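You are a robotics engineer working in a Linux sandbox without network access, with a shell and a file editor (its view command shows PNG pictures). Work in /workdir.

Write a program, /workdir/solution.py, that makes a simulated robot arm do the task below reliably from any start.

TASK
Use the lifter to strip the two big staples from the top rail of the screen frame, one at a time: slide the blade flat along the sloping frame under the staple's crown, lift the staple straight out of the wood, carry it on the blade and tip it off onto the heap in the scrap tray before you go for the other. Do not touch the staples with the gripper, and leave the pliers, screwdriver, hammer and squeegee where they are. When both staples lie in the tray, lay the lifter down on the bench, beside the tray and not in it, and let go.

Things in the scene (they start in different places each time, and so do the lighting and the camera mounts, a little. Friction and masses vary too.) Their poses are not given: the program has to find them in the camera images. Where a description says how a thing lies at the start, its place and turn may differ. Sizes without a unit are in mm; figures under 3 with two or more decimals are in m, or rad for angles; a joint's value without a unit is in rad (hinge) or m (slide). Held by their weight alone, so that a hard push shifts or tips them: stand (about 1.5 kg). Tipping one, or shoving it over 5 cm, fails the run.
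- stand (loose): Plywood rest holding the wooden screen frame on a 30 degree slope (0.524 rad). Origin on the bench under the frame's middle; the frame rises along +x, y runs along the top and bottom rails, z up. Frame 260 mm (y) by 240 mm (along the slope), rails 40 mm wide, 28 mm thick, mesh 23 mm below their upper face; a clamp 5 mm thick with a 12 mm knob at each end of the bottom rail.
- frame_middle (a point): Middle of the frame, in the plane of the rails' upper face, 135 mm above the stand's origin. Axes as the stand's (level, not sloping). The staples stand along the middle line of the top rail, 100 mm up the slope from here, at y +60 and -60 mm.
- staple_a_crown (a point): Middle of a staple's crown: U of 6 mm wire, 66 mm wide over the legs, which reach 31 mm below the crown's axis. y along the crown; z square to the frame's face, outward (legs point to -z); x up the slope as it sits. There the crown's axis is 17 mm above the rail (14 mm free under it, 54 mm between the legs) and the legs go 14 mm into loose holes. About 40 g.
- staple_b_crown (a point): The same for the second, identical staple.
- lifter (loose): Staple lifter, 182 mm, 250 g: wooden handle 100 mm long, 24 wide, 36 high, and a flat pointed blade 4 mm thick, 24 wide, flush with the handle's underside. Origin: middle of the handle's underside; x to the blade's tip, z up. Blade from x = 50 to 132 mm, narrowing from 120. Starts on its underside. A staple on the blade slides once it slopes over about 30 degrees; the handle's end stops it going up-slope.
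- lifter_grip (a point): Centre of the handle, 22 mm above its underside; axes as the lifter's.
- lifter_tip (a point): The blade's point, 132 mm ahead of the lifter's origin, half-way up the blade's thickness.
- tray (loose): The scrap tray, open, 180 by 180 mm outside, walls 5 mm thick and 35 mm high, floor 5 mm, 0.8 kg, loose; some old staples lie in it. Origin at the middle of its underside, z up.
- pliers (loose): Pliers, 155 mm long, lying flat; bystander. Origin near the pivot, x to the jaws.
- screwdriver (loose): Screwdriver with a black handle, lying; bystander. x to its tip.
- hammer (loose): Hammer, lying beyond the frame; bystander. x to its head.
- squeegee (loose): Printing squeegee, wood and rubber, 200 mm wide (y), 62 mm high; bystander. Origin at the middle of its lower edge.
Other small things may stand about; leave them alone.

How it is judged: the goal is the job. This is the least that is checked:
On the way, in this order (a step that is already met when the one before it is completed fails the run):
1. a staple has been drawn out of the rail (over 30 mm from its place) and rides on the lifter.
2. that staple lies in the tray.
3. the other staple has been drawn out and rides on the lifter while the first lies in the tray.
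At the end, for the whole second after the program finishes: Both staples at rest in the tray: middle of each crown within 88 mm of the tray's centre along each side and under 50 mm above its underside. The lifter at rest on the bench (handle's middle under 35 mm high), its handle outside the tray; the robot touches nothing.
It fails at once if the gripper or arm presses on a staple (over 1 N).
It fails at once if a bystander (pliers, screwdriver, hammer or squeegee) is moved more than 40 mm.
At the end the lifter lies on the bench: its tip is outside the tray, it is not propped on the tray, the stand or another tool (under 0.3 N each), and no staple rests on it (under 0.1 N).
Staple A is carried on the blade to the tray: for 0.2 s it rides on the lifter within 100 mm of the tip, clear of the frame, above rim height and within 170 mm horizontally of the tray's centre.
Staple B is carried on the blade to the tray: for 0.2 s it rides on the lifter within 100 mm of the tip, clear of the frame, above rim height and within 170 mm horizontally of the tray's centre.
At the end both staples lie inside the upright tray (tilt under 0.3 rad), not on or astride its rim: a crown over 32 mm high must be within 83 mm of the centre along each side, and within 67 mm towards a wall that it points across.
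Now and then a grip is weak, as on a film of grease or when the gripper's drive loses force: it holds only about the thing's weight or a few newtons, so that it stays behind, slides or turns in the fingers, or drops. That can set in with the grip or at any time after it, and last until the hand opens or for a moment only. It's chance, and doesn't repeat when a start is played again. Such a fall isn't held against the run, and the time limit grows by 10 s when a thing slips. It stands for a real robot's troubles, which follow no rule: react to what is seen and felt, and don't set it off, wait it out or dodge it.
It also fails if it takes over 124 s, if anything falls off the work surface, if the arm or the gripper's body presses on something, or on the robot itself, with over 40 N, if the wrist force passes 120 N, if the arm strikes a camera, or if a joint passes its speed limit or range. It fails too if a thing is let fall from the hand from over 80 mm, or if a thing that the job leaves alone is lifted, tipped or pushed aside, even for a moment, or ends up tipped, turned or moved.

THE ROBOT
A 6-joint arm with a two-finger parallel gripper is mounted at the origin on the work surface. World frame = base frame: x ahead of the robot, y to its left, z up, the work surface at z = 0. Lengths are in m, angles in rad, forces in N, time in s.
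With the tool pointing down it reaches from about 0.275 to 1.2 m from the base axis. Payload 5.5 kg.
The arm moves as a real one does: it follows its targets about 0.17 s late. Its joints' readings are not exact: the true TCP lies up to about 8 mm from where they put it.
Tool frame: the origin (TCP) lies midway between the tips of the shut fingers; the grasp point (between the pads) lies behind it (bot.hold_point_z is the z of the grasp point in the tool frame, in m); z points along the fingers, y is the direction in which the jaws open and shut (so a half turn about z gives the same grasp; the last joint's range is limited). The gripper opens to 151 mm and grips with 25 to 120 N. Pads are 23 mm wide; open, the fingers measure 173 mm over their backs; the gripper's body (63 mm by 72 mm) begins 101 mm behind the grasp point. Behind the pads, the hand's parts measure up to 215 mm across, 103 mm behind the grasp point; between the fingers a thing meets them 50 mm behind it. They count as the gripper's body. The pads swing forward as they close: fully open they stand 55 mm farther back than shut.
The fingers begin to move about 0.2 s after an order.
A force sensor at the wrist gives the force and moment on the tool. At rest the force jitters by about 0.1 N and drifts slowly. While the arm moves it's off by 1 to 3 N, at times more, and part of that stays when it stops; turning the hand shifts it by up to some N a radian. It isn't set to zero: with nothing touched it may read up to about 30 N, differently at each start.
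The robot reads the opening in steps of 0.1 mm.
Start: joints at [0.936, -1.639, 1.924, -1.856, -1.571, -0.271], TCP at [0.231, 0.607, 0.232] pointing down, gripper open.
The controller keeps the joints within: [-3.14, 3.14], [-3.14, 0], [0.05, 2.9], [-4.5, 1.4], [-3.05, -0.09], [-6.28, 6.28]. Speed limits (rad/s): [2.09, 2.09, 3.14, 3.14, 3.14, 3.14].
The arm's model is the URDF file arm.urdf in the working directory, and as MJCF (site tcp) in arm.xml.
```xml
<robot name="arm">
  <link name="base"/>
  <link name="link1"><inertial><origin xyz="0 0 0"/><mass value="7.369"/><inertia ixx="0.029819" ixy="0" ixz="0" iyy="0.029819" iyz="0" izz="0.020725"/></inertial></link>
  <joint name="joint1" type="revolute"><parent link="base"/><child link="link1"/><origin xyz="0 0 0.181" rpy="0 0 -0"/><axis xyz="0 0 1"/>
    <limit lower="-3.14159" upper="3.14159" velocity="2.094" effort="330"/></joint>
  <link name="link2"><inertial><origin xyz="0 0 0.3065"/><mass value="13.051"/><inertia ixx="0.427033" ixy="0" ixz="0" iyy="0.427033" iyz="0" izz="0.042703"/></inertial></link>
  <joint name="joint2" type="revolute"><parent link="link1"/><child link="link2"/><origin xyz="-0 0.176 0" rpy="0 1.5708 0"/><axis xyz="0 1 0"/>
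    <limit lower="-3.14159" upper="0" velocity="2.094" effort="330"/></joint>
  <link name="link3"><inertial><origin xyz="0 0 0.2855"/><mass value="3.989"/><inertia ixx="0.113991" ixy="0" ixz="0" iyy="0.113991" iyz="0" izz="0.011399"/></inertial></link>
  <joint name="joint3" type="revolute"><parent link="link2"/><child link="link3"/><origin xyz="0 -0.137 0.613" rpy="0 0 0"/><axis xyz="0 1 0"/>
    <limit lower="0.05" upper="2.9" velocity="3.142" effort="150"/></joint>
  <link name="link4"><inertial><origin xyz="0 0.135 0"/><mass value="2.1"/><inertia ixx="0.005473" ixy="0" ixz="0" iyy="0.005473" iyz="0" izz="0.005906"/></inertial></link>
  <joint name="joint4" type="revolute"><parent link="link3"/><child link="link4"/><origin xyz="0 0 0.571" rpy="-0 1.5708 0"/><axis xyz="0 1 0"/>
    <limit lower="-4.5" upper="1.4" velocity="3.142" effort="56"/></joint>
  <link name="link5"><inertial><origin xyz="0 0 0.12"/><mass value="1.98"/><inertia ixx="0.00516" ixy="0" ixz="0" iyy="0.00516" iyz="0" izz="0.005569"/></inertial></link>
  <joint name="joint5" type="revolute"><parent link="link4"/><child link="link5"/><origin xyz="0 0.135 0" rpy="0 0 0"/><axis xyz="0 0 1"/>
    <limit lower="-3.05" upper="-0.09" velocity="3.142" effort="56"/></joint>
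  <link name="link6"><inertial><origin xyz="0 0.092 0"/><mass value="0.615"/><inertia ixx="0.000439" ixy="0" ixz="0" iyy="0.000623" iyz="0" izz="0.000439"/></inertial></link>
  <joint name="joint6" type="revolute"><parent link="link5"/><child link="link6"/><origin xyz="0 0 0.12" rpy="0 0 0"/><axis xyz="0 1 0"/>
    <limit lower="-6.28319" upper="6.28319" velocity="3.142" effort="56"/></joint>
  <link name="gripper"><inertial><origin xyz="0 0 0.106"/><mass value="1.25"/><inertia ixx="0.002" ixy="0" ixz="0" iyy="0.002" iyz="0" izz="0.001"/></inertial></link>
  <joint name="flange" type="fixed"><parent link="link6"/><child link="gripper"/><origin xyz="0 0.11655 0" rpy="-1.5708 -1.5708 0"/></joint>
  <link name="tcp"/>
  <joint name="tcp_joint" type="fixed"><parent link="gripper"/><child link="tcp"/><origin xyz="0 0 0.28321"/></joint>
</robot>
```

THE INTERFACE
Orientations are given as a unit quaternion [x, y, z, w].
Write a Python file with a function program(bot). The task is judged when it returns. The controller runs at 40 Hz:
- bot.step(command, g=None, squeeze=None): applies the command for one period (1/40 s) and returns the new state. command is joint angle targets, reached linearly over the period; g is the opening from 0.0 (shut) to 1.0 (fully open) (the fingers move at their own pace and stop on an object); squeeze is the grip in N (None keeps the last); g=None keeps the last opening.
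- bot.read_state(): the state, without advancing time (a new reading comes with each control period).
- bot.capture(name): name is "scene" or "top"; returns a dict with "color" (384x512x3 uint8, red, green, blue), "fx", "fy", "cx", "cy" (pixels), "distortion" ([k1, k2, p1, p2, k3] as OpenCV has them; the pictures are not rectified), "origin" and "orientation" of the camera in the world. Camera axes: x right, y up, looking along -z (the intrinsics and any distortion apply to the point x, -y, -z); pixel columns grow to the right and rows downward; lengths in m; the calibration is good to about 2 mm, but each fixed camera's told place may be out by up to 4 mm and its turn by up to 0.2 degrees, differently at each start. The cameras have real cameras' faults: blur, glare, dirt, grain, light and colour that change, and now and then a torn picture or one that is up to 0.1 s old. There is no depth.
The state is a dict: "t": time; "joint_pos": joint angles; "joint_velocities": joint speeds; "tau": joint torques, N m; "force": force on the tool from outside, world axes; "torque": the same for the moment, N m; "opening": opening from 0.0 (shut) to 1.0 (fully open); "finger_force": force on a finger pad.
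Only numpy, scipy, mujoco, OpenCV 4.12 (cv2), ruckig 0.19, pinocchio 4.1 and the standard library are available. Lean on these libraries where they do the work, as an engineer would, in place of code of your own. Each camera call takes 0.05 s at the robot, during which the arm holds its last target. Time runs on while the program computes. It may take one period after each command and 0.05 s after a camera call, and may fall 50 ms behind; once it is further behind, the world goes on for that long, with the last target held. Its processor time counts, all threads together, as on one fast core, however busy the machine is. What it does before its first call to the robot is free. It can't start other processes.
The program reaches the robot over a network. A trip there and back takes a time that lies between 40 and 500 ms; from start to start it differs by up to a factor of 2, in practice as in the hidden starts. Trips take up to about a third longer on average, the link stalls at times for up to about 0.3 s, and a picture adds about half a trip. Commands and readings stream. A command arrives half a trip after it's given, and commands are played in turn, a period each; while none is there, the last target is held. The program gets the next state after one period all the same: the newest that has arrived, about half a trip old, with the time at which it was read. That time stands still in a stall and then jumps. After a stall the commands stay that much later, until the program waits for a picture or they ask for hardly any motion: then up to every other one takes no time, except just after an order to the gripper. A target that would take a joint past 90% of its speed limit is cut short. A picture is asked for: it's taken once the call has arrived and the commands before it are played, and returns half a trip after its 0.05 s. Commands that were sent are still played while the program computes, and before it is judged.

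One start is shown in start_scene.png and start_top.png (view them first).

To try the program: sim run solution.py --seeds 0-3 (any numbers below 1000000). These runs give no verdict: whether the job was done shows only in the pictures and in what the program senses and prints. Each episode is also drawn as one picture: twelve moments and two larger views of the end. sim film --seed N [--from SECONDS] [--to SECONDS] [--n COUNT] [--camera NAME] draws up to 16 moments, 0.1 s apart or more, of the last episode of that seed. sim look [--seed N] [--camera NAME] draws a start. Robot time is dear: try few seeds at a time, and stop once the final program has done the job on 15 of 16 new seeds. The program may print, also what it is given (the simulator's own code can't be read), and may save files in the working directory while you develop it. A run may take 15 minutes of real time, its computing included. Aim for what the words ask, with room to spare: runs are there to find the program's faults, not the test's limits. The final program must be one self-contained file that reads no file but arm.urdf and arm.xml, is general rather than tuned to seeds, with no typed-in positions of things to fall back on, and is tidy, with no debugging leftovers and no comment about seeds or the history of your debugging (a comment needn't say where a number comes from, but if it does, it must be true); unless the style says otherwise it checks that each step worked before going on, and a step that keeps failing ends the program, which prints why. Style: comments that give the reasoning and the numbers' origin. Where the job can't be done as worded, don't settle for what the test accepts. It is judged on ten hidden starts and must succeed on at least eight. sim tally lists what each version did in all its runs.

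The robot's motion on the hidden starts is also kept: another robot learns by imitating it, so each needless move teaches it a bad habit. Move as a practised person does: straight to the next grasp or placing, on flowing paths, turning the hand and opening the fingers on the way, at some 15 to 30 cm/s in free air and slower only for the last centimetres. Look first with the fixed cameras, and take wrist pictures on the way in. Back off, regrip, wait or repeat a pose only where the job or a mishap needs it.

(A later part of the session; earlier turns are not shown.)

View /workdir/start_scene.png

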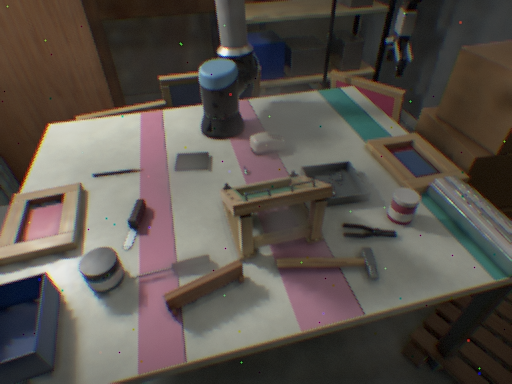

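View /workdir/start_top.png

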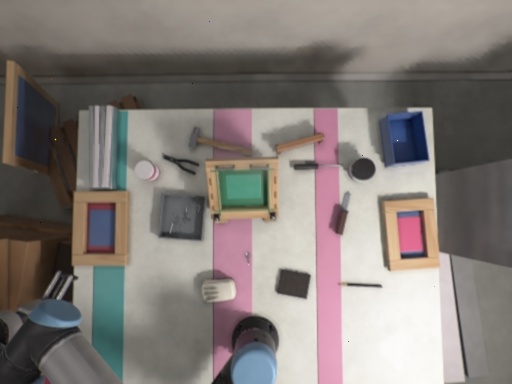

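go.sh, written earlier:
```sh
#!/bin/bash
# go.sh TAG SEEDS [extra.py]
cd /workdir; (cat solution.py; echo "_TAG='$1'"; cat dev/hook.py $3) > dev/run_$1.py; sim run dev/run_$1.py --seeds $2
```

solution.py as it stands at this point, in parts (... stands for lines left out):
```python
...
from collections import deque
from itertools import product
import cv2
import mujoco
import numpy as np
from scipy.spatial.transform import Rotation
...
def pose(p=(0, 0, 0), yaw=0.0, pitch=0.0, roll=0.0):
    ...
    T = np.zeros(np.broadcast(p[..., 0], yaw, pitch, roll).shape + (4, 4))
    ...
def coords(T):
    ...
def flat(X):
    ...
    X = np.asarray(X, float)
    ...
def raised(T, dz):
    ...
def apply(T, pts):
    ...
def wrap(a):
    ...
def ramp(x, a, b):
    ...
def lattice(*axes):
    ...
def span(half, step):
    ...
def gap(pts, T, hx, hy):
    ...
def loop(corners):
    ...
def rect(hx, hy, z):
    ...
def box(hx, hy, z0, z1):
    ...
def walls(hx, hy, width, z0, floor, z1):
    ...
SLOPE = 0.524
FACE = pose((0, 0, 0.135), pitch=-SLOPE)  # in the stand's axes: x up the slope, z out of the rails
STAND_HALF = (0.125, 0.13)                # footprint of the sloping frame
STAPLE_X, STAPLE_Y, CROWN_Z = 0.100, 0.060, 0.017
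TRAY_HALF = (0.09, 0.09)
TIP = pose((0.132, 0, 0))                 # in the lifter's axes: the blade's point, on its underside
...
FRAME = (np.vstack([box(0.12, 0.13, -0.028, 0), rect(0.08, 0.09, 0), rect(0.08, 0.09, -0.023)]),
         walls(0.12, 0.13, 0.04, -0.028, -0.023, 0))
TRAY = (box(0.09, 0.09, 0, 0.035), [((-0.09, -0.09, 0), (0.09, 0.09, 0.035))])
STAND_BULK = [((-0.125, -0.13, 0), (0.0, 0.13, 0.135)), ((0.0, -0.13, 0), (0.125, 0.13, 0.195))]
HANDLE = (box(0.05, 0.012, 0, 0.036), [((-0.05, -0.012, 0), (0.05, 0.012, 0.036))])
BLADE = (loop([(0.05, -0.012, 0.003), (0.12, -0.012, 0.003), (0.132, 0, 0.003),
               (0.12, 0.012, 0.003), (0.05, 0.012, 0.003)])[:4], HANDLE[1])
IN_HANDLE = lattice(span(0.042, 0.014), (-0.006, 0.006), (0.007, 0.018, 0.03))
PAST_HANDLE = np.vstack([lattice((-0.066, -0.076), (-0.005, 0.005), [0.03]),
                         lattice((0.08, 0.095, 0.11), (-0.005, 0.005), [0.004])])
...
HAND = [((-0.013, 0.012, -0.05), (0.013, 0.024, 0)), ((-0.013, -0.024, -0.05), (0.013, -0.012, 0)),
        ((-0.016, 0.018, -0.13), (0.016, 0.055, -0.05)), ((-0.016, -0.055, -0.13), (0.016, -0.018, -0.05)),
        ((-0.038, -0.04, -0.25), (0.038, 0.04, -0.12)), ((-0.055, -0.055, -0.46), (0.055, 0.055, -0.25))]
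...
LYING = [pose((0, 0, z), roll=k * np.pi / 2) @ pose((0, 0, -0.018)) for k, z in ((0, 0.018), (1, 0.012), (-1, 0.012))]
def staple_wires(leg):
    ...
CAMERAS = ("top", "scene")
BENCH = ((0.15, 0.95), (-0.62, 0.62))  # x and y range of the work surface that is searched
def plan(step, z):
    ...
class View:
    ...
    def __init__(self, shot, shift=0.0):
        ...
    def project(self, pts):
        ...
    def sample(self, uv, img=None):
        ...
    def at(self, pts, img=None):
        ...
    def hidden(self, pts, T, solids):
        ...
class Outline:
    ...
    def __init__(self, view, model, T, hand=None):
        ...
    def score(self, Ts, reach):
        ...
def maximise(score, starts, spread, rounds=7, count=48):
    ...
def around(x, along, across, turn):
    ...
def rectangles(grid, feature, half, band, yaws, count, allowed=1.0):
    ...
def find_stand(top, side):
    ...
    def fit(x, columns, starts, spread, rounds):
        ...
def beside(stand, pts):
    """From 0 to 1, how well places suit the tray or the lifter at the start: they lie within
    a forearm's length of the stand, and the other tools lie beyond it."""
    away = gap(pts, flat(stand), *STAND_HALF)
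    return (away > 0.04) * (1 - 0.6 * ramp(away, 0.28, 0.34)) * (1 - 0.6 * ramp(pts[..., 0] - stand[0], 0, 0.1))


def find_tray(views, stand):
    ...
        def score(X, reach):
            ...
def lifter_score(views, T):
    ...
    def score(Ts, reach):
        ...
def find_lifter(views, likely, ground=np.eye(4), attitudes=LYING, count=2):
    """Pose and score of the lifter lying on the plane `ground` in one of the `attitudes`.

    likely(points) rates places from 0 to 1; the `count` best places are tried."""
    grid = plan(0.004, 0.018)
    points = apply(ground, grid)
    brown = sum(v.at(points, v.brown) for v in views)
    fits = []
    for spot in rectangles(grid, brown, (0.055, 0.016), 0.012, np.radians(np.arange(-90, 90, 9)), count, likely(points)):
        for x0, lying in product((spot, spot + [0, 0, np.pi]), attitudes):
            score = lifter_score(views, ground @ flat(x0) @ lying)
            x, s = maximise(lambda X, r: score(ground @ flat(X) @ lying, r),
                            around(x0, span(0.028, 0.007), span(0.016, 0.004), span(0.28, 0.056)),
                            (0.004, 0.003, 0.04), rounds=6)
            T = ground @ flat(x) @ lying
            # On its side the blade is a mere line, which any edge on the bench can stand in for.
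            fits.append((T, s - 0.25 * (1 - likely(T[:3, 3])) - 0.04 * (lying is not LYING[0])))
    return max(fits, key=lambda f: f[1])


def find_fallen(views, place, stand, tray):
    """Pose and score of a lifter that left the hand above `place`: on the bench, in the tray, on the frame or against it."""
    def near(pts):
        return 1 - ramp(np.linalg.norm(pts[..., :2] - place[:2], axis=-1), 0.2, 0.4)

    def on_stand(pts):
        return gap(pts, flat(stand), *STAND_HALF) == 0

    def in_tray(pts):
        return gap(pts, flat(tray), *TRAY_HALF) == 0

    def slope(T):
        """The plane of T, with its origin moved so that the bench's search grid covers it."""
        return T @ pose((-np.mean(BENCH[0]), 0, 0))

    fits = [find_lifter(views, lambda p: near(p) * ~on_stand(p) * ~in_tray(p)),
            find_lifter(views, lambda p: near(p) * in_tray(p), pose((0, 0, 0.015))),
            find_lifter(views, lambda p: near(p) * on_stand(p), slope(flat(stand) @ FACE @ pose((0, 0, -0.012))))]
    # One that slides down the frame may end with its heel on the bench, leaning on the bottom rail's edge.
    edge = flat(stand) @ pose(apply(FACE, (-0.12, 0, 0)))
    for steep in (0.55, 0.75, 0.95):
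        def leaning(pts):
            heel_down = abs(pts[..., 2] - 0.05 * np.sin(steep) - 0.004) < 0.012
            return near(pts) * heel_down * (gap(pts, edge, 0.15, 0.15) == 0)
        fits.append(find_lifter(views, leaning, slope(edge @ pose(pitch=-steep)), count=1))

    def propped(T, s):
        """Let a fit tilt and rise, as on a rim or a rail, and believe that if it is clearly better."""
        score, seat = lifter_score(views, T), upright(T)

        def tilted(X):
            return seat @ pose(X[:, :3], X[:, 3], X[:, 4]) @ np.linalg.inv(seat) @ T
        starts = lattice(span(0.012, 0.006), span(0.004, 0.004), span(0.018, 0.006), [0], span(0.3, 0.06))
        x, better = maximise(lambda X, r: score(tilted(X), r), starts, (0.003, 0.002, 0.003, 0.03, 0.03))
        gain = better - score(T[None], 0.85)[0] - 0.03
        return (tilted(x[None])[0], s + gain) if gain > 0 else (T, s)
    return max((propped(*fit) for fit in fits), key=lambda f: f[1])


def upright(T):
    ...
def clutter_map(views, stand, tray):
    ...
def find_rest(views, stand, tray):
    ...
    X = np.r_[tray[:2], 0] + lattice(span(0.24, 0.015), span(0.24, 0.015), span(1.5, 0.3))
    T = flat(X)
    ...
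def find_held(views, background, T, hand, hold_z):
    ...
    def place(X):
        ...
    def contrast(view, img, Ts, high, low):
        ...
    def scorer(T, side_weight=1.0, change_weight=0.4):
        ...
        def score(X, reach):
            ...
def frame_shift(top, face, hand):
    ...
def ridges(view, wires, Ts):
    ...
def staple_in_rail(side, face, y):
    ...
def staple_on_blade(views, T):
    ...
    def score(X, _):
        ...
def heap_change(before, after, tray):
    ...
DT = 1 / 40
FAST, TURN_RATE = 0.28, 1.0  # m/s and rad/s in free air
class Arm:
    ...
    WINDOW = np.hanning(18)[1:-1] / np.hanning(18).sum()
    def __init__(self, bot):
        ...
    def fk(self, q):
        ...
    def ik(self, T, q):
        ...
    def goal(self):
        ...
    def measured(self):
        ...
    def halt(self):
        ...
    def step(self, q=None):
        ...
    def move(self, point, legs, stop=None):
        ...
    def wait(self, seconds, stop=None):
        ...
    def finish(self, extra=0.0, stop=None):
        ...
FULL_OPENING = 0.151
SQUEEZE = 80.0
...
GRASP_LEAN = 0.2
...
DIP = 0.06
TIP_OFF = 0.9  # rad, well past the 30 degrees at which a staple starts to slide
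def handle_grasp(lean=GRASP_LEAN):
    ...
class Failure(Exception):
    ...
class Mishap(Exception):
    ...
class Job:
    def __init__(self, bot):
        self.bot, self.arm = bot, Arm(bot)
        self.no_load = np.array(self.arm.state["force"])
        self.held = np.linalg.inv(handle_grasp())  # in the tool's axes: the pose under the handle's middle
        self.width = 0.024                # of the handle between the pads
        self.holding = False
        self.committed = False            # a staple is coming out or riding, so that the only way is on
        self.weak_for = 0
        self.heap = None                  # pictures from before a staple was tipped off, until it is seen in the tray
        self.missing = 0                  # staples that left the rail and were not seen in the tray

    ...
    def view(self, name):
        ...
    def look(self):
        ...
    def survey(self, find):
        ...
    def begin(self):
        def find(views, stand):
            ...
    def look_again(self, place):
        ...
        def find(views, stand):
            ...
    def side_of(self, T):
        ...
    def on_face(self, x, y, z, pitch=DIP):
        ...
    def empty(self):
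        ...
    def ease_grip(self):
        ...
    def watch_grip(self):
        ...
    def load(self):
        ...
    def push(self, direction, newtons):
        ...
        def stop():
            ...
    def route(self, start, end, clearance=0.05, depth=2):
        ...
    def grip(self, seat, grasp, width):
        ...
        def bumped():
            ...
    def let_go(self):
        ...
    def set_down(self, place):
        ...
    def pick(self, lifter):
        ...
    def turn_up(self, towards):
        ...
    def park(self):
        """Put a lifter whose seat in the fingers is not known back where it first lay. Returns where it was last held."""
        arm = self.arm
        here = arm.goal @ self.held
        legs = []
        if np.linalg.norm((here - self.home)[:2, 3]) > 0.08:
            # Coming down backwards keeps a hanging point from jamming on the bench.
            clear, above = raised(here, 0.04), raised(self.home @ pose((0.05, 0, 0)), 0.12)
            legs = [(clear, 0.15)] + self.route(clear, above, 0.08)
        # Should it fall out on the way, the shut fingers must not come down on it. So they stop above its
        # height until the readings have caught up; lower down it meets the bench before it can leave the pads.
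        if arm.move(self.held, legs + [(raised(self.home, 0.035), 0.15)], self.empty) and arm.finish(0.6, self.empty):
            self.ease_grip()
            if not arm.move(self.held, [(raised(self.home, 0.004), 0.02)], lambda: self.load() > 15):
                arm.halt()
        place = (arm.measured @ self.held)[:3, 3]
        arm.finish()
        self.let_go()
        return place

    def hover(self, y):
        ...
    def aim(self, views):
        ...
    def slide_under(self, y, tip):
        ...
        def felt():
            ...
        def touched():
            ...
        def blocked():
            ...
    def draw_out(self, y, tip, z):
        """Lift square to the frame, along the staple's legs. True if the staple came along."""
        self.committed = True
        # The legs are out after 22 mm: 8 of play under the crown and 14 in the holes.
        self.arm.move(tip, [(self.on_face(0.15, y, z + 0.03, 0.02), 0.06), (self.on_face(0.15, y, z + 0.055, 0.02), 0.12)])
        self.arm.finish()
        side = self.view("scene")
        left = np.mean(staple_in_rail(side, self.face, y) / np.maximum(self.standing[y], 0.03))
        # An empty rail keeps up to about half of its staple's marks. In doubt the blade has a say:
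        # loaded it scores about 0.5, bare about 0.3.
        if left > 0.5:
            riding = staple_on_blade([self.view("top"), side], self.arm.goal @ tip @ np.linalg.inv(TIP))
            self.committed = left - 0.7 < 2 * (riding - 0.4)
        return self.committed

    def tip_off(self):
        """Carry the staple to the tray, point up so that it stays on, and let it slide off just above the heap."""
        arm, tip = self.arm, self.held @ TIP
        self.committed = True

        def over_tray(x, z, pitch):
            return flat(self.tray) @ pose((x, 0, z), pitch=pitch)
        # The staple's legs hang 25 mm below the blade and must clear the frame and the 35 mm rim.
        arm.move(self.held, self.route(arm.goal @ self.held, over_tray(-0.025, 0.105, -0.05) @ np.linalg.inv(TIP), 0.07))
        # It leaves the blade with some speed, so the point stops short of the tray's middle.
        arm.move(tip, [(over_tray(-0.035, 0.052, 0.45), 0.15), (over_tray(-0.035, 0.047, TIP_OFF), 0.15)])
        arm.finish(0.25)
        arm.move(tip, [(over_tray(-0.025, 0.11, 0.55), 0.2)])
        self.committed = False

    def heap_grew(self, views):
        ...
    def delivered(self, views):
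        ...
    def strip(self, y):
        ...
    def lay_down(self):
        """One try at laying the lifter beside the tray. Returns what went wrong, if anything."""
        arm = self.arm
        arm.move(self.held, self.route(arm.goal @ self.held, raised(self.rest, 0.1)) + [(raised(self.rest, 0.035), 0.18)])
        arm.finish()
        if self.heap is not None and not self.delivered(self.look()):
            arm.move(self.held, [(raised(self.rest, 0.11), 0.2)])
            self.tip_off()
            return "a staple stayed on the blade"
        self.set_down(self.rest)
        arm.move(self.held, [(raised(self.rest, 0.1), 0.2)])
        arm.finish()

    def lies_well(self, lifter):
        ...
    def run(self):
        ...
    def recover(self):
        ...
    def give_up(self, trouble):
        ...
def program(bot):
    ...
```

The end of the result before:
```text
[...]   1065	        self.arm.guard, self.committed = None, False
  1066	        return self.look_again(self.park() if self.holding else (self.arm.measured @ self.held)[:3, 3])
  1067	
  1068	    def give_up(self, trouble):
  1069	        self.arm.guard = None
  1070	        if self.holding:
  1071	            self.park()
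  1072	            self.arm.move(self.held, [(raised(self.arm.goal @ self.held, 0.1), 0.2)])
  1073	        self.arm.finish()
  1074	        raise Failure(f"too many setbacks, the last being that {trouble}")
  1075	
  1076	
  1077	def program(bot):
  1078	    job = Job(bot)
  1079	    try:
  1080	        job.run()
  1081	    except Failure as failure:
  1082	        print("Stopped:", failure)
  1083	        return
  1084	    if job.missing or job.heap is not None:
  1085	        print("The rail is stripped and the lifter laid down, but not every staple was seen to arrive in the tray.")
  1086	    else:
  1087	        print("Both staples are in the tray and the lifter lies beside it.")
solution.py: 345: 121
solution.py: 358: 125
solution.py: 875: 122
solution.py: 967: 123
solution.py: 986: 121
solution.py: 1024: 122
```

```bash
cd /workdir && python - <<'E'
s=open('solution.py').read()
def r(a,b):
    global s
    assert s.count(a)==1,a
    s=s.replace(a,b)
r('''    for spot in rectangles(grid, brown, (0.055, 0.016), 0.012, np.radians(np.arange(-90, 90, 9)), count, likely(points)):
''','''    yaws = np.radians(np.arange(-90, 90, 9))
    for spot in rectangles(grid, brown, (0.055, 0.016), 0.012, yaws, count, likely(points)):
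''')
r('''"""Pose and score of a lifter that left the hand above `place`: on the bench, in the tray, on the frame or against it."""''',
'''"""Pose and score of a lifter that left the hand above `place`.

    It may lie on the bench, in the tray or on the frame, or lean against the frame."""''')
r('''"""Put a lifter whose seat in the fingers is not known back where it first lay. Returns where it was last held."""''',
'''"""Put a lifter that is badly seated in the fingers back where it first lay. Returns where it was let go."""''')
r('''        self.arm.move(tip, [(self.on_face(0.15, y, z + 0.03, 0.02), 0.06), (self.on_face(0.15, y, z + 0.055, 0.02), 0.12)])
''','''        self.arm.move(tip, [(self.on_face(0.15, y, z + 0.03, 0.02), 0.06),
                            (self.on_face(0.15, y, z + 0.055, 0.02), 0.12)])
''')
r('''        arm.move(self.held, self.route(arm.goal @ self.held, over_tray(-0.025, 0.105, -0.05) @ np.linalg.inv(TIP), 0.07))
''','''        above = over_tray(-0.025, 0.105, -0.05) @ np.linalg.inv(TIP)
        arm.move(self.held, self.route(arm.goal @ self.held, above, 0.07))
''')
r('''        arm.move(self.held, self.route(arm.goal @ self.held, raised(self.rest, 0.1)) + [(raised(self.rest, 0.035), 0.18)])
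''','''        arm.move(self.held, self.route(arm.goal @ self.held, raised(self.rest, 0.1))
                 + [(raised(self.rest, 0.035), 0.18)])
''')
r('''    """From 0 to 1, how well places suit the tray or the lifter at the start: they lie within
    a forearm's length of the stand, and the other tools lie beyond it."""''',
'''    """From 0 to 1, how well places suit the tray or the lifter at the start. As the bench is laid out,
    they lie beside the stand, within a forearm's length; places farther off or beyond it count for less."""''')
r('''        self.held = np.linalg.inv(handle_grasp())  # in the tool's axes: the pose under the handle's middle
        self.width = 0.024                # of the handle between the pads
        self.holding = False
        self.committed = False            # a staple is coming out or riding, so that the only way is on
        self.weak_for = 0
        self.heap = None                  # pictures from before a staple was tipped off, until it is seen in the tray
        self.missing = 0                  # staples that left the rail and were not seen in the tray
''','''        self.held = np.linalg.inv(handle_grasp())  # in the tool's axes: the pose under the handle's middle
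        self.width = 0.024      # of the handle between the pads
        self.holding = False
        self.committed = False  # a staple is coming out or riding, so that the only way is on
        self.weak_for = 0       # periods for which the grip has been weak
        self.heap = None        # pictures from before a staple was tipped off, until it is seen in the tray
        self.missing = 0        # staples that left the rail and were not seen in the tray
''')
open('solution.py','w').write(s)
E
awk 'length>120{print NR": "length}' solution.py; python -m pyflakes solution.py 2>&1 | head; cat dev/go.sh; sim run solution.py --seeds 100-103
```

```text
#!/bin/bash
# go.sh TAG SEEDS [extra.py]
cd /workdir; (cat solution.py; echo "_TAG='$1'"; cat dev/hook.py $3) > dev/run_$1.py; sim run dev/run_$1.py --seeds $2
seed 100: ran (38.41 s, 0.88 s of it while the program computed)
  peaks (forces smoothed over 0.04 s; joint_speed as a share of its limit): {'wrist_N': 24.88, 'joint_speed': 0.38}
  printed:
    Both staples are in the tray and the lifter lies beside it.
seed 101: ran (37.79 s, 0.88 s of it while the program computed)
  peaks (forces smoothed over 0.04 s; joint_speed as a share of its limit): {'wrist_N': 18.52, 'joint_speed': 0.38}
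  printed:
    Both staples are in the tray and the lifter lies beside it.
seed 102: ran (39.13 s, 0.88 s of it while the program computed)
  peaks (forces smoothed over 0.04 s; joint_speed as a share of its limit): {'wrist_N': 21.26, 'joint_speed': 0.45}
  printed:
    Both staples are in the tray and the lifter lies beside it.
seed 103: ran (44.33 s, 0.84 s of it while the program computed)
  peaks (forces smoothed over 0.04 s; joint_speed as a share of its limit): {'wrist_N': 21.37, 'joint_speed': 0.42}
  printed:
    26.1 s: the staple stayed in the rail
    Both staples are in the tray and the lifter lies beside it.
seed 100 drawn, picture: /workdir/pics/film_50_100.png
seed 101 drawn, picture: /workdir/pics/film_50_101.png
seed 102 drawn, picture: /workdir/pics/film_50_102.png
seed 103 drawn, picture: /workdir/pics/film_50_103.png
4 run
```

View /workdir/pics/film_50_103.png

```bash
cd /workdir && sim film --seed 103 --from 21 --to 31 --n 16 --camera scene; python -c "
import cv2;print(cv2.imread('pics/film_50_103.png').shape)"
```

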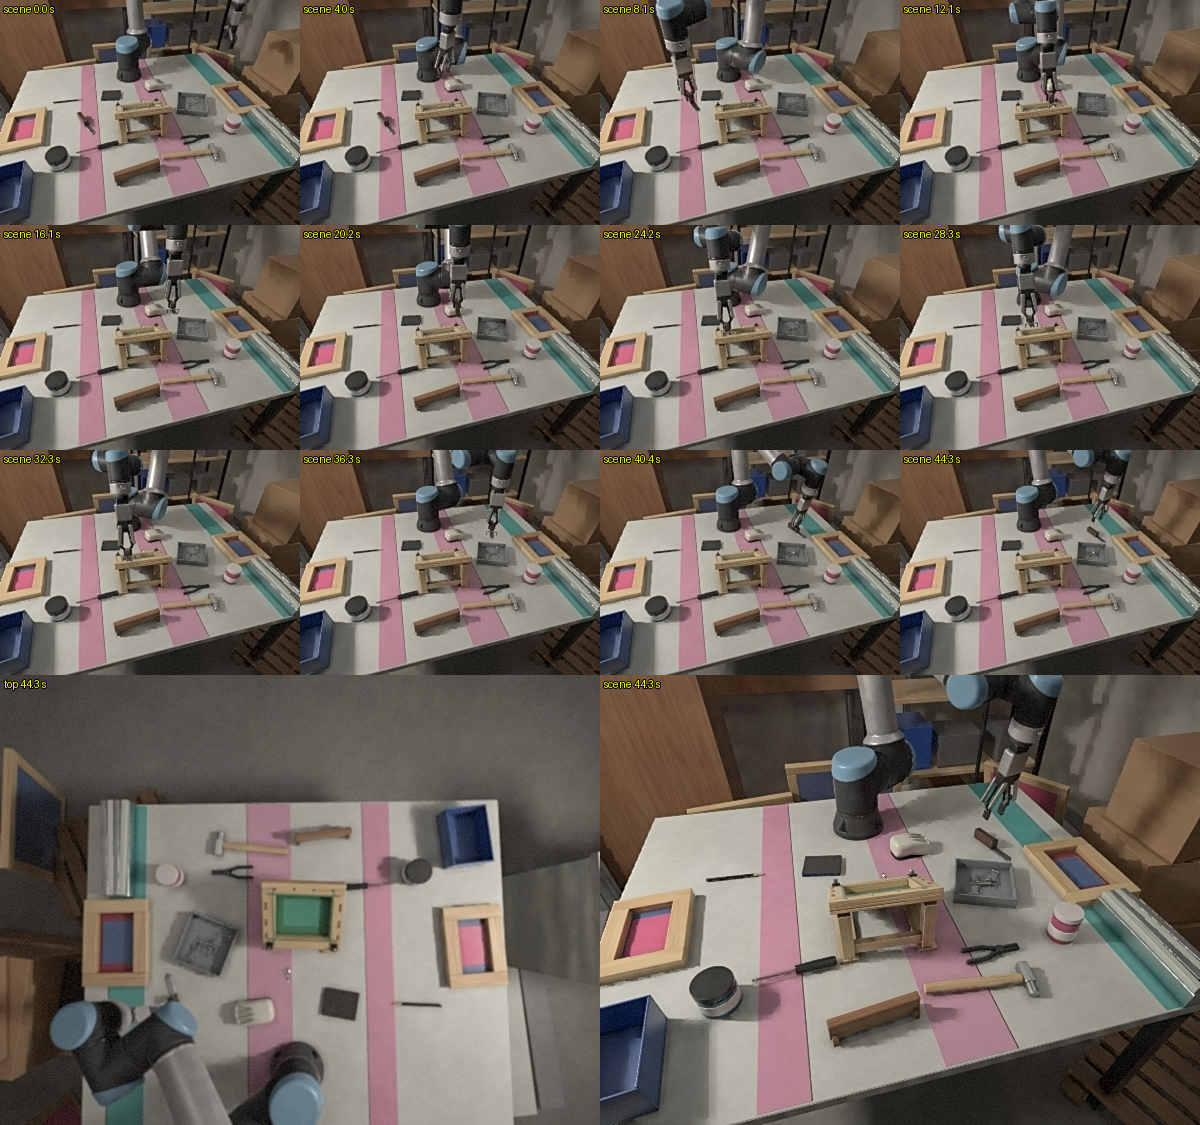

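```text
picture: /workdir/pics/part_4_103.png
(1125, 1200, 3)
```

View /workdir/pics/part_4_103.png

```bash
cd /workdir && sim look --seed 103 --camera top; cat dev/hook.py; ls dev
```

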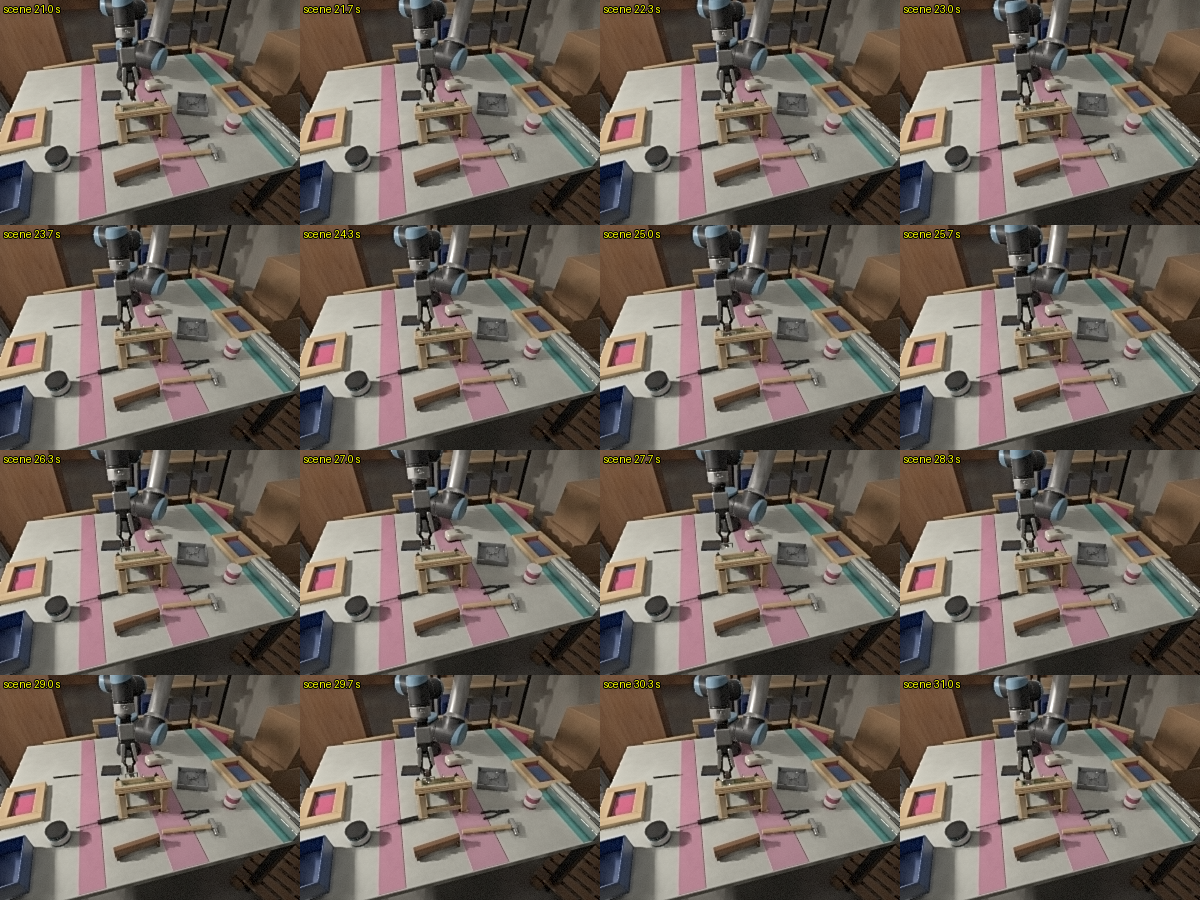

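```text
picture: /workdir/pics/look_4.png

import pickle, os
_program = program
_rec = dict(shots=[], log=[], marks=[])
_init = Job.__init__
def _i(self, bot): _rec['job'] = self; _init(self, bot)
Job.__init__ = _i
def _mark(self, tag, **k):
    _rec['marks'].append(dict(k, tag=tag, n=len(_rec['log']), t=self.arm.state['t']))
    print(round(self.arm.state['t'], 1), tag, ' '.join(f'{a}={np.round(b, 4)}' for a, b in k.items()))
Job.mark = _mark
class _Bot:
    def __init__(s, bot): s.b = bot; s.hold_point_z = bot.hold_point_z
    def read_state(s): return s.b.read_state()
    def step(s, q, **k):
        st = s.b.step(q, **k); _rec['log'].append(dict(st, cmd=np.array(q))); return st
    def capture(s, n):
        import sys
        c = dict(s.b.capture(n)); j = _rec['job']; f = sys._getframe(1); names = []
        while f and len(names) < 5: names.append((f.f_code.co_name, f.f_locals.get('tag'))); f = f.f_back
        _rec['shots'].append(dict(shot=c, name=n, tcp=j.arm.goal, held=getattr(j, 'held', None), n=len(_rec['log']), t=j.arm.state['t'], stack=names))
        return c
def program(bot):
    np.set_printoptions(precision=4, suppress=True, linewidth=200)
    try: _program(_Bot(bot))
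    finally:
        j = _rec.pop('job'); _rec.update({k: v for k, v in vars(j).items() if isinstance(v, (np.ndarray, float, list, tuple)) and k not in ('heap','old_brown')})
        L = _rec['log']; n = np.array([np.linalg.norm(l['force'] - L[0]['force']) for l in L])
        print('peaks', [(round(L[i]['t'], 1), round(n[i])) for i in range(1, len(n) - 1) if n[i] > 9 and n[i] >= n[max(0, i - 20):i + 20].max()])
        name = '/workdir/data/%s_%d.pkl' % (_TAG, int(_rec['shots'][0]['shot']['origin'][0] * 1e6))
        pickle.dump(_rec, open(name, 'wb')); print(name)
cap.py
go.sh
hook.py
lib.py
mis.py
mot.py
p1.py
plan.txt
plot.py
run1.py
run_a.py
run_b.py
run_c.py
run_m.py
t1.py
t10.py
t2.py
t3.py
t4.py
t5.py
t6.py
t7.py
t8.py
t9.py
view.py
vis.py
with_marks.py
zoom.py
```

View /workdir/pics/look_4.png

```bash
cd /workdir && python - <<'E'
import cv2,numpy as np
rows=[]
for s in range(100,104):
    im=cv2.imread(f'pics/film_50_{s}.png'); rows.append(np.hstack([im[800:1100,80:520],im[780:1080,740:1180]]))
cv2.imwrite('pics/ends.png',np.vstack([np.hstack(rows[:2]),np.hstack(rows[2:])]))
E
dev/go.sh f 103; cat dev/lib.py; ls data
```

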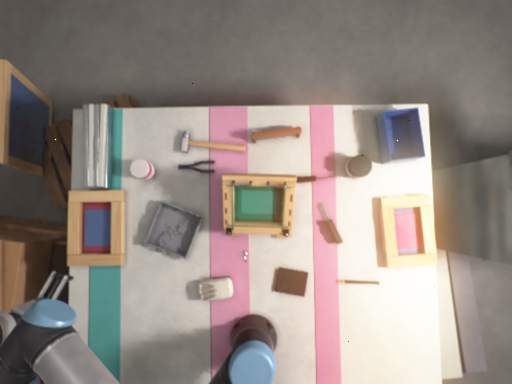

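```text
seed 103: ran (46.71 s, 2.86 s of it while the program computed)
  peaks (forces smoothed over 0.04 s; joint_speed as a share of its limit): {'wrist_N': 21.41, 'joint_speed': 0.42}
  printed:
    7.2 s: the grip went weak
    Both staples are in the tray and the lifter lies beside it.
    peaks [(6.8, 38), (16.2, 39)]
    /workdir/data/f_510121.pkl
seed 103 drawn, picture: /workdir/pics/film_51_103.png
1 run
import sys,pickle,time,glob; sys.path.insert(0,'/workdir')
from solution import *
np.set_printoptions(precision=3,suppress=True,linewidth=200)
def crop(shot,view,P,half,z,items=()):
    off=np.round(view.project(np.array(P,float))).astype(int)-half
    im=cv2.getRectSubPix(np.ascontiguousarray(shot['color']),(2*half+1,2*half+1),tuple(map(float,off+half)))
    im=np.clip(im*(200/np.percentile(im,95)),0,255).astype(np.uint8)
    im=cv2.resize(im,None,fx=z,fy=z,interpolation=cv2.INTER_CUBIC)
    for m,T in items:
        for a,b in Outline(view,m,T).pieces:
            p=(view.project(apply(T,[a,b]))-off+.5)*z-.5
            cv2.line(im,tuple((p[0]*16).astype(int)),tuple((p[1]*16).astype(int)),(255,0,0),1,cv2.LINE_AA,4)
    return im[...,::-1]
def sheet(ims,n,f='pics/z.png'):
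    ims=ims+[0*ims[0]]*(-len(ims)%n)
    cv2.imwrite(f,np.vstack([np.hstack(ims[i:i+n]) for i in range(0,len(ims),n)]))
a_489911.pkl
a_499587.pkl
a_504943.pkl
a_512849.pkl
b_487210.pkl
b_497972.pkl
b_520869.pkl
b_526877.pkl
c_495193.pkl
c_501249.pkl
c_508973.pkl
c_509514.pkl
c_520321.pkl
c_521450.pkl
c_523189.pkl
c_528035.pkl
f_510121.pkl
m_495193.pkl
m_501249.pkl
m_509514.pkl
m_520321.pkl
m_523189.pkl
r_498826.pkl
s0.pkl
s1.pkl
s10.pkl
s11.pkl
s2.pkl
s3.pkl
s4.pkl
s5.pkl
s6.pkl
s7.pkl
s8.pkl
s9.pkl
```

```bash
cd /workdir && cat > dev/t11.py <<'E'
from lib import *
ims=[]
for f in sorted(glob.glob('data/[abcf]_*.pkl')):
    r=pickle.load(open(f,'rb'))
    S=r['shots']; face=r['face']; sh=r['shifts']
    v0=View(S[1]['shot'],sh[1])
    st=r.get('staples')
    tray=r['tray']; near=np.sign(apply(np.linalg.inv(face),np.r_[tray[:2],0])[1])*.06
    k=0
    for i,s in enumerate(S):
        if any(n=='draw_out' for n,_ in s['stack']) and s['name']=='scene':
            v=View(s['shot'],sh[1])
            T=s['tcp']@s['held']
            y=np.sign(apply(np.linalg.inv(face),T[:3,3])[1])*.06
            a=staple_in_rail(v0,face,y); b=staple_in_rail(v,face,y)
            o=staple_in_rail(v,face,-y); o0=staple_in_rail(v0,face,-y)
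            print(f[5:-4],k,y,'before',a,'after',b,'left %.2f'%np.mean(b/np.maximum(a,.03)),'other %.2f'%np.mean(o/np.maximum(o0,.03)),'blade(side) %.2f'%(staple_on_blade([v,v],T)))
            if f.startswith('data/f'):
                P=apply(face,(0.1,y,0.03))
                ims+= [crop(S[1]['shot'],v0,P,36,7),crop(s['shot'],v,P,36,7)]
            k+=1
sheet(ims,2)
E
cd /workdir && PYTHONPATH=dev python dev/t11.py
```

View /workdir/pics/ends.png

View /workdir/pics/z.png

```text
Traceback (most recent call last):
  File "/workdir/dev/t11.py", line 1, in <module>
    from lib import *
  File "/workdir/dev/lib.py", line 2, in <module>
    from solution import *
  File "/workdir/solution.py", line 5, in <module>
    import cv2
ModuleNotFoundError: No module named 'cv2'
```

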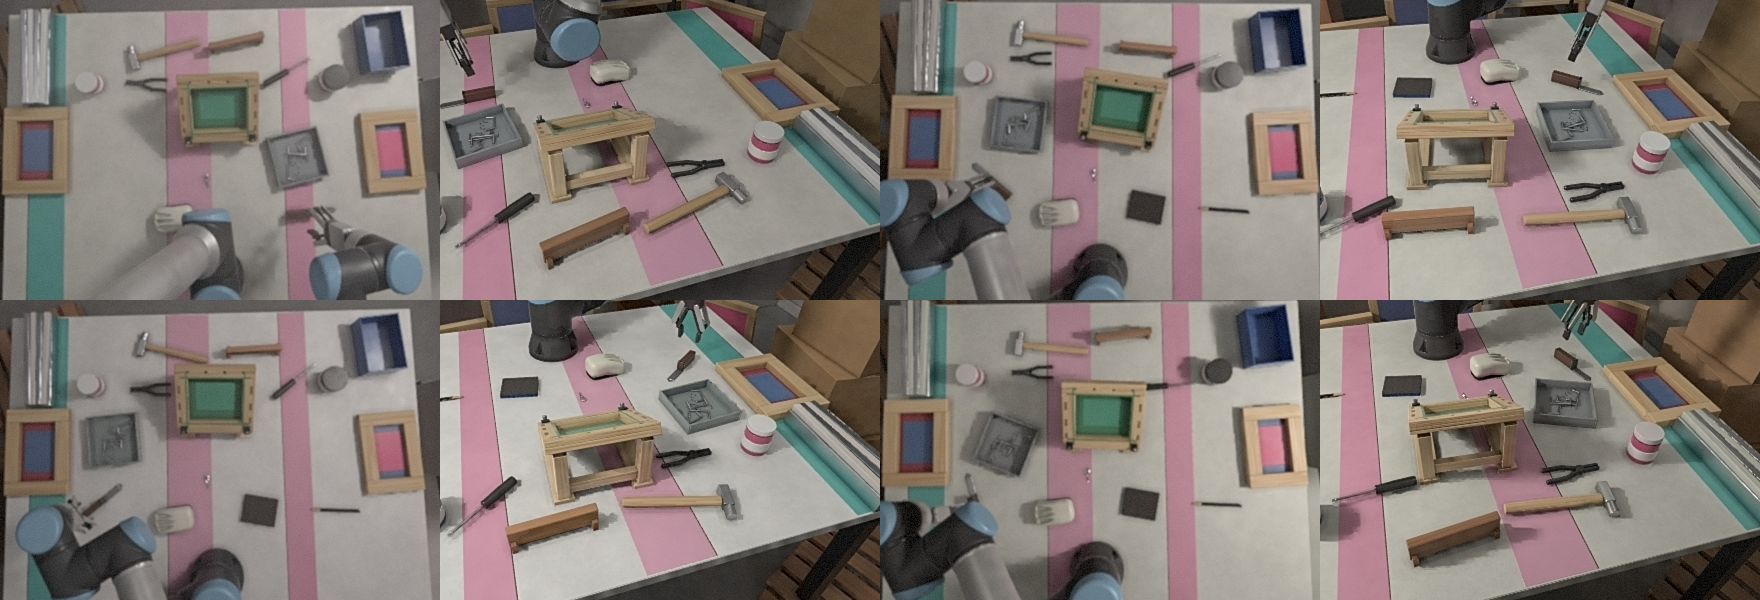

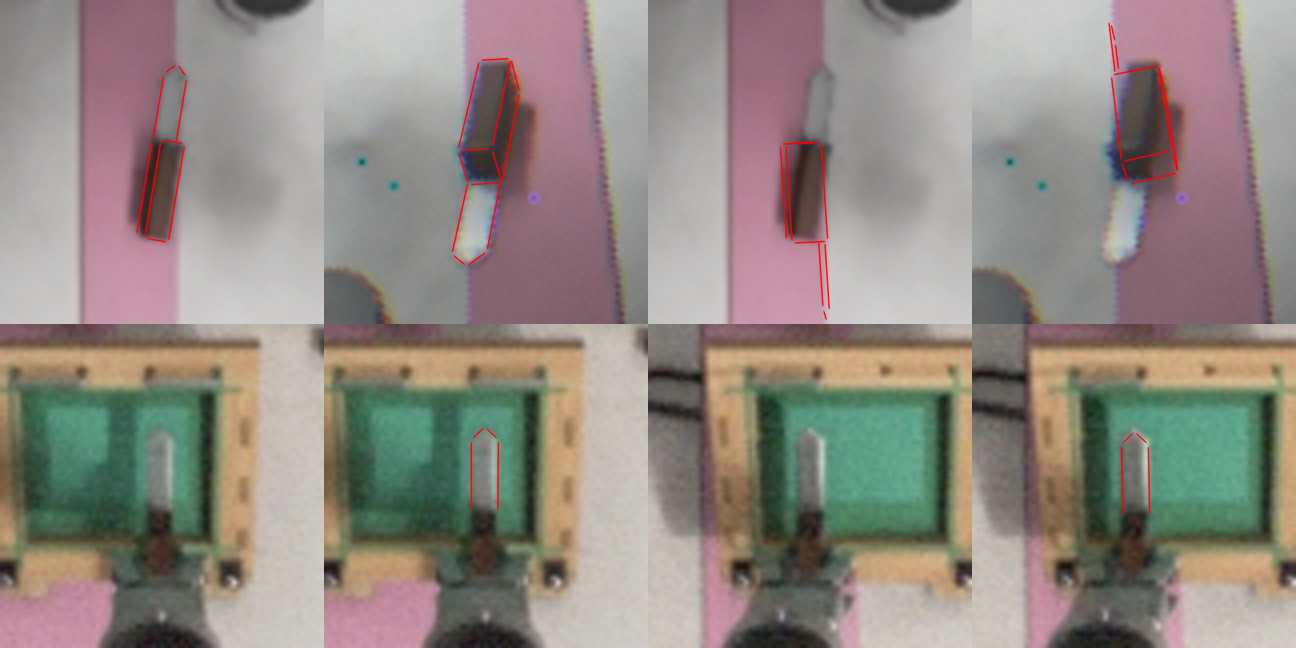

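```bash
cd /workdir && python dev/t11.py
```

```text
b_487210 0 0.06 before [0.154 0.044] after [ 0.008 -0.017] left -0.17 other 0.96 blade(side) 0.44
b_487210 1 -0.06 before [0.181 0.085] after [0.045 0.026] left 0.28 other -0.18 blade(side) 0.67
b_497972 0 -0.06 before [0.079 0.046] after [0.    0.049] left 0.54 other 0.79 blade(side) 0.62
b_497972 1 0.06 before [0.197 0.054] after [ 0.023 -0.008] left -0.02 other 0.63 blade(side) 0.45
b_520869 0 0.06 before [0.117 0.126] after [ 0.02  -0.007] left 0.06 other 1.02 blade(side) 0.40
b_520869 1 -0.06 before [0.161 0.128] after [ 0.007 -0.001] left 0.02 other 0.03 blade(side) 0.67
b_526877 0 -0.06 before [0.229 0.089] after [0.137 0.028] left 0.45 other 1.08 blade(side) 0.55
b_526877 1 0.06 before [0.263 0.1  ] after [ 0.009 -0.001] left 0.01 other 0.44 blade(side) 0.42
c_495193 0 0.06 before [0.228 0.082] after [ 0.1  -0.02] left 0.10 other 0.98 blade(side) 0.51
c_495193 1 -0.06 before [0.089 0.06 ] after [0.005 0.038] left 0.34 other -0.01 blade(side) 0.43
c_508973 0 0.06 before [0.187 0.07 ] after [0.026 0.009] left 0.13 other 0.90 blade(side) 0.62
c_508973 1 -0.06 before [0.19  0.127] after [ 0.009 -0.009] left -0.01 other 0.16 blade(side) 0.71
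c_509514 0 0.06 before [0.201 0.046] after [0.023 0.009] left 0.15 other 1.01 blade(side) 0.58
c_509514 1 -0.06 before [0.043 0.103] after [0.015 0.008] left 0.22 other 0.16 blade(side) 0.62
c_520321 0 0.06 before [0.319 0.062] after [0.021 0.001] left 0.04 other 0.85 blade(side) 0.55
c_520321 1 -0.06 before [0.077 0.093] after [0.021 0.033] left 0.31 other 0.08 blade(side) 0.55
c_521450 0 -0.06 before [0.035 0.081] after [ 0.01  -0.001] left 0.14 other 1.56 blade(side) 0.66
c_521450 1 0.06 before [0.145 0.076] after [ 0.029 -0.004] left 0.07 other 0.06 blade(side) 0.55
c_523189 0 -0.06 before [0.109 0.065] after [0.007 0.04 ] left 0.34 other 0.62 blade(side) 0.68
c_523189 1 0.06 before [0.224 0.047] after [0.02  0.039] left 0.46 other 0.36 blade(side) 0.55
c_528035 0 0.06 before [0.127 0.072] after [ 0.025 -0.004] left 0.07 other 1.53 blade(side) 0.42
c_528035 1 -0.06 before [0.034 0.075] after [0.006 0.028] left 0.28 other 0.08 blade(side) 0.47
f_510121 0 0.06 before [0.247 0.107] after [ 0.011 -0.01 ] left -0.02 other 1.41 blade(side) 0.50
f_510121 1 -0.06 before [0.047 0.108] after [ 0.075 -0.011] left 0.74 other -0.01 blade(side) 0.51
```

View /workdir/pics/z.png

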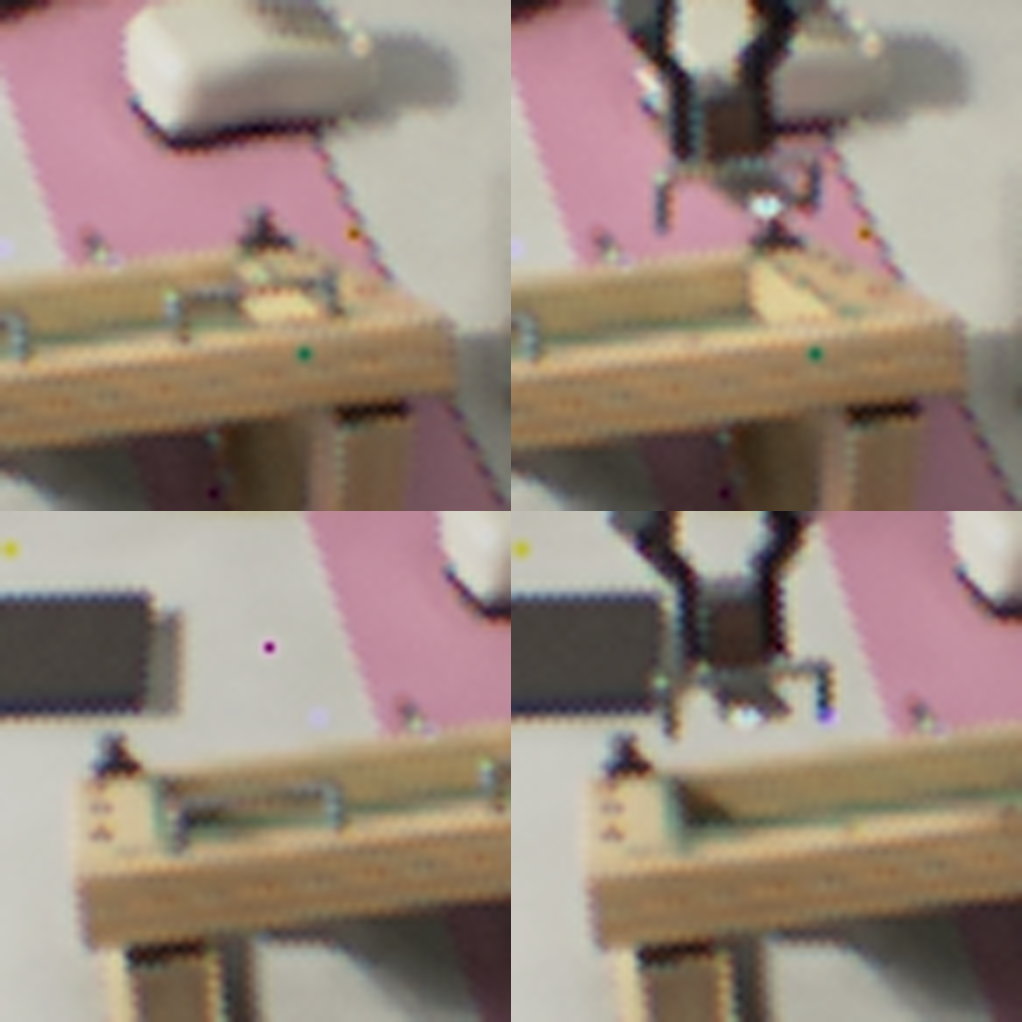

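```bash
cd /workdir && cat > dev/t12.py <<'E'
from lib import *
gone=[];pres=[]
for f in sorted(glob.glob('data/[bcfm]_*.pkl')):
    r=pickle.load(open(f,'rb'))
    S=r['shots']
    st,_,sh=find_stand(View(S[0]['shot']),View(S[1]['shot'])); face=flat(st)@FACE
    v0=View(S[1]['shot'],sh[1])
    done=[]
    for i,s in enumerate(S):
        if any(n=='draw_out' for n,_ in s['stack']) and s['name']=='scene':
            v=View(s['shot'],sh[1]); T=s['tcp']@s['held']
            y=np.sign(apply(np.linalg.inv(face),T[:3,3])[1])*.06
            gone.append(np.r_[staple_in_rail(v0,face,y),staple_in_rail(v,face,y)])
            if not done: pres.append(np.r_[staple_in_rail(v0,face,-y),staple_in_rail(v,face,-y)])
            done.append(y)
gone=np.array(gone);pres=np.array(pres)
M={'mean':lambda A:(A[:,2:]/np.maximum(A[:,:2],.03)).mean(1),
 'min':lambda A:(A[:,2:]/np.maximum(A[:,:2],.03)).min(1)}
for w in (1,2,3): M['sum%d'%w]=lambda A,w=w:A[:,2:]@[1,w]/(A[:,:2]@[1,w])
for k,m in M.items(): print(k,len(gone),np.sort(m(gone))[-7:],len(pres),np.sort(m(pres))[:6])
E
python dev/t12.py
```

```text
mean 34 [0.415 0.434 0.453 0.461 0.491 0.547 0.659] 17 [0.503 0.624 0.785 0.849 0.903 0.942]
min 34 [0.124 0.136 0.187 0.198 0.251 0.266 0.309] 17 [0.393 0.408 0.503 0.747 0.75  0.786]
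sum1 34 [0.314 0.316 0.36  0.361 0.392 0.516 0.524] 17 [0.431 0.483 0.623 0.839 0.894 0.897]
sum2 34 [0.338 0.364 0.386 0.434 0.471 0.577 0.638] 17 [0.458 0.535 0.7   0.806 0.904 0.927]
sum3 34 [0.381 0.419 0.442 0.442 0.476 0.685 0.692] 17 [0.478 0.574 0.755 0.791 0.905 0.908]
```

```bash
cd /workdir && python - <<'E'
s=open('solution.py').read()
a=s.index("        left = np.mean(staple_in_rail"); b=s.index("        return self.committed")
s=s[:a]+'''        left = np.min(staple_in_rail(side, self.face, y) / np.maximum(self.standing[y], 0.03))
        # A standing staple keeps both its marks; a corner or a shadow can mimic one, but leaves the other
        # at about 0.3 or less. In doubt the blade has a say: loaded it scores about 0.5, bare about 0.3.
        if left > 0.35:
            riding = staple_on_blade([self.view("top"), side], self.arm.goal @ tip @ np.linalg.inv(TIP))
            self.committed = left - 0.6 < 2 * (riding - 0.4)
'''+s[b:]
open('solution.py','w').write(s)
E
cat > dev/ends.py <<'E'
import cv2,numpy as np,sys,glob,os
rows=[]
for s in sys.argv[1:]:
    im=cv2.imread(max(glob.glob(f'pics/film_*_{s}.png'),key=os.path.getmtime))
    r=np.hstack([im[800:1100,80:520],im[780:1080,700:1180]]); cv2.putText(r,s,(5,20),0,.7,(0,255,255),2); rows.append(r)
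cv2.imwrite('pics/ends.png',np.vstack([np.hstack(rows[i:i+2]) for i in range(0,len(rows),2)]))
E
sim run solution.py --seeds 104-107 | grep -v drawn; python dev/ends.py 104 105 106 107
```

View /workdir/pics/ends.png

```text
seed 104: ran (36.89 s, 0.9 s of it while the program computed)
  peaks (forces smoothed over 0.04 s; joint_speed as a share of its limit): {'wrist_N': 18.53, 'joint_speed': 0.46}
  printed:
    Both staples are in the tray and the lifter lies beside it.
seed 105: ran (37.63 s, 0.91 s of it while the program computed)
  peaks (forces smoothed over 0.04 s; joint_speed as a share of its limit): {'wrist_N': 18.42, 'joint_speed': 0.34}
  printed:
    Both staples are in the tray and the lifter lies beside it.
seed 106: ran (38.15 s, 0.88 s of it while the program computed)
  peaks (forces smoothed over 0.04 s; joint_speed as a share of its limit): {'wrist_N': 20.01, 'joint_speed': 0.33}
  printed:
    Both staples are in the tray and the lifter lies beside it.
seed 107: ran (40.8 s, 0.92 s of it while the program computed)
  peaks (forces smoothed over 0.04 s; joint_speed as a share of its limit): {'wrist_N': 23.26, 'joint_speed': 0.43}
  printed:
    Both staples are in the tray and the lifter lies beside it.
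4 run
```

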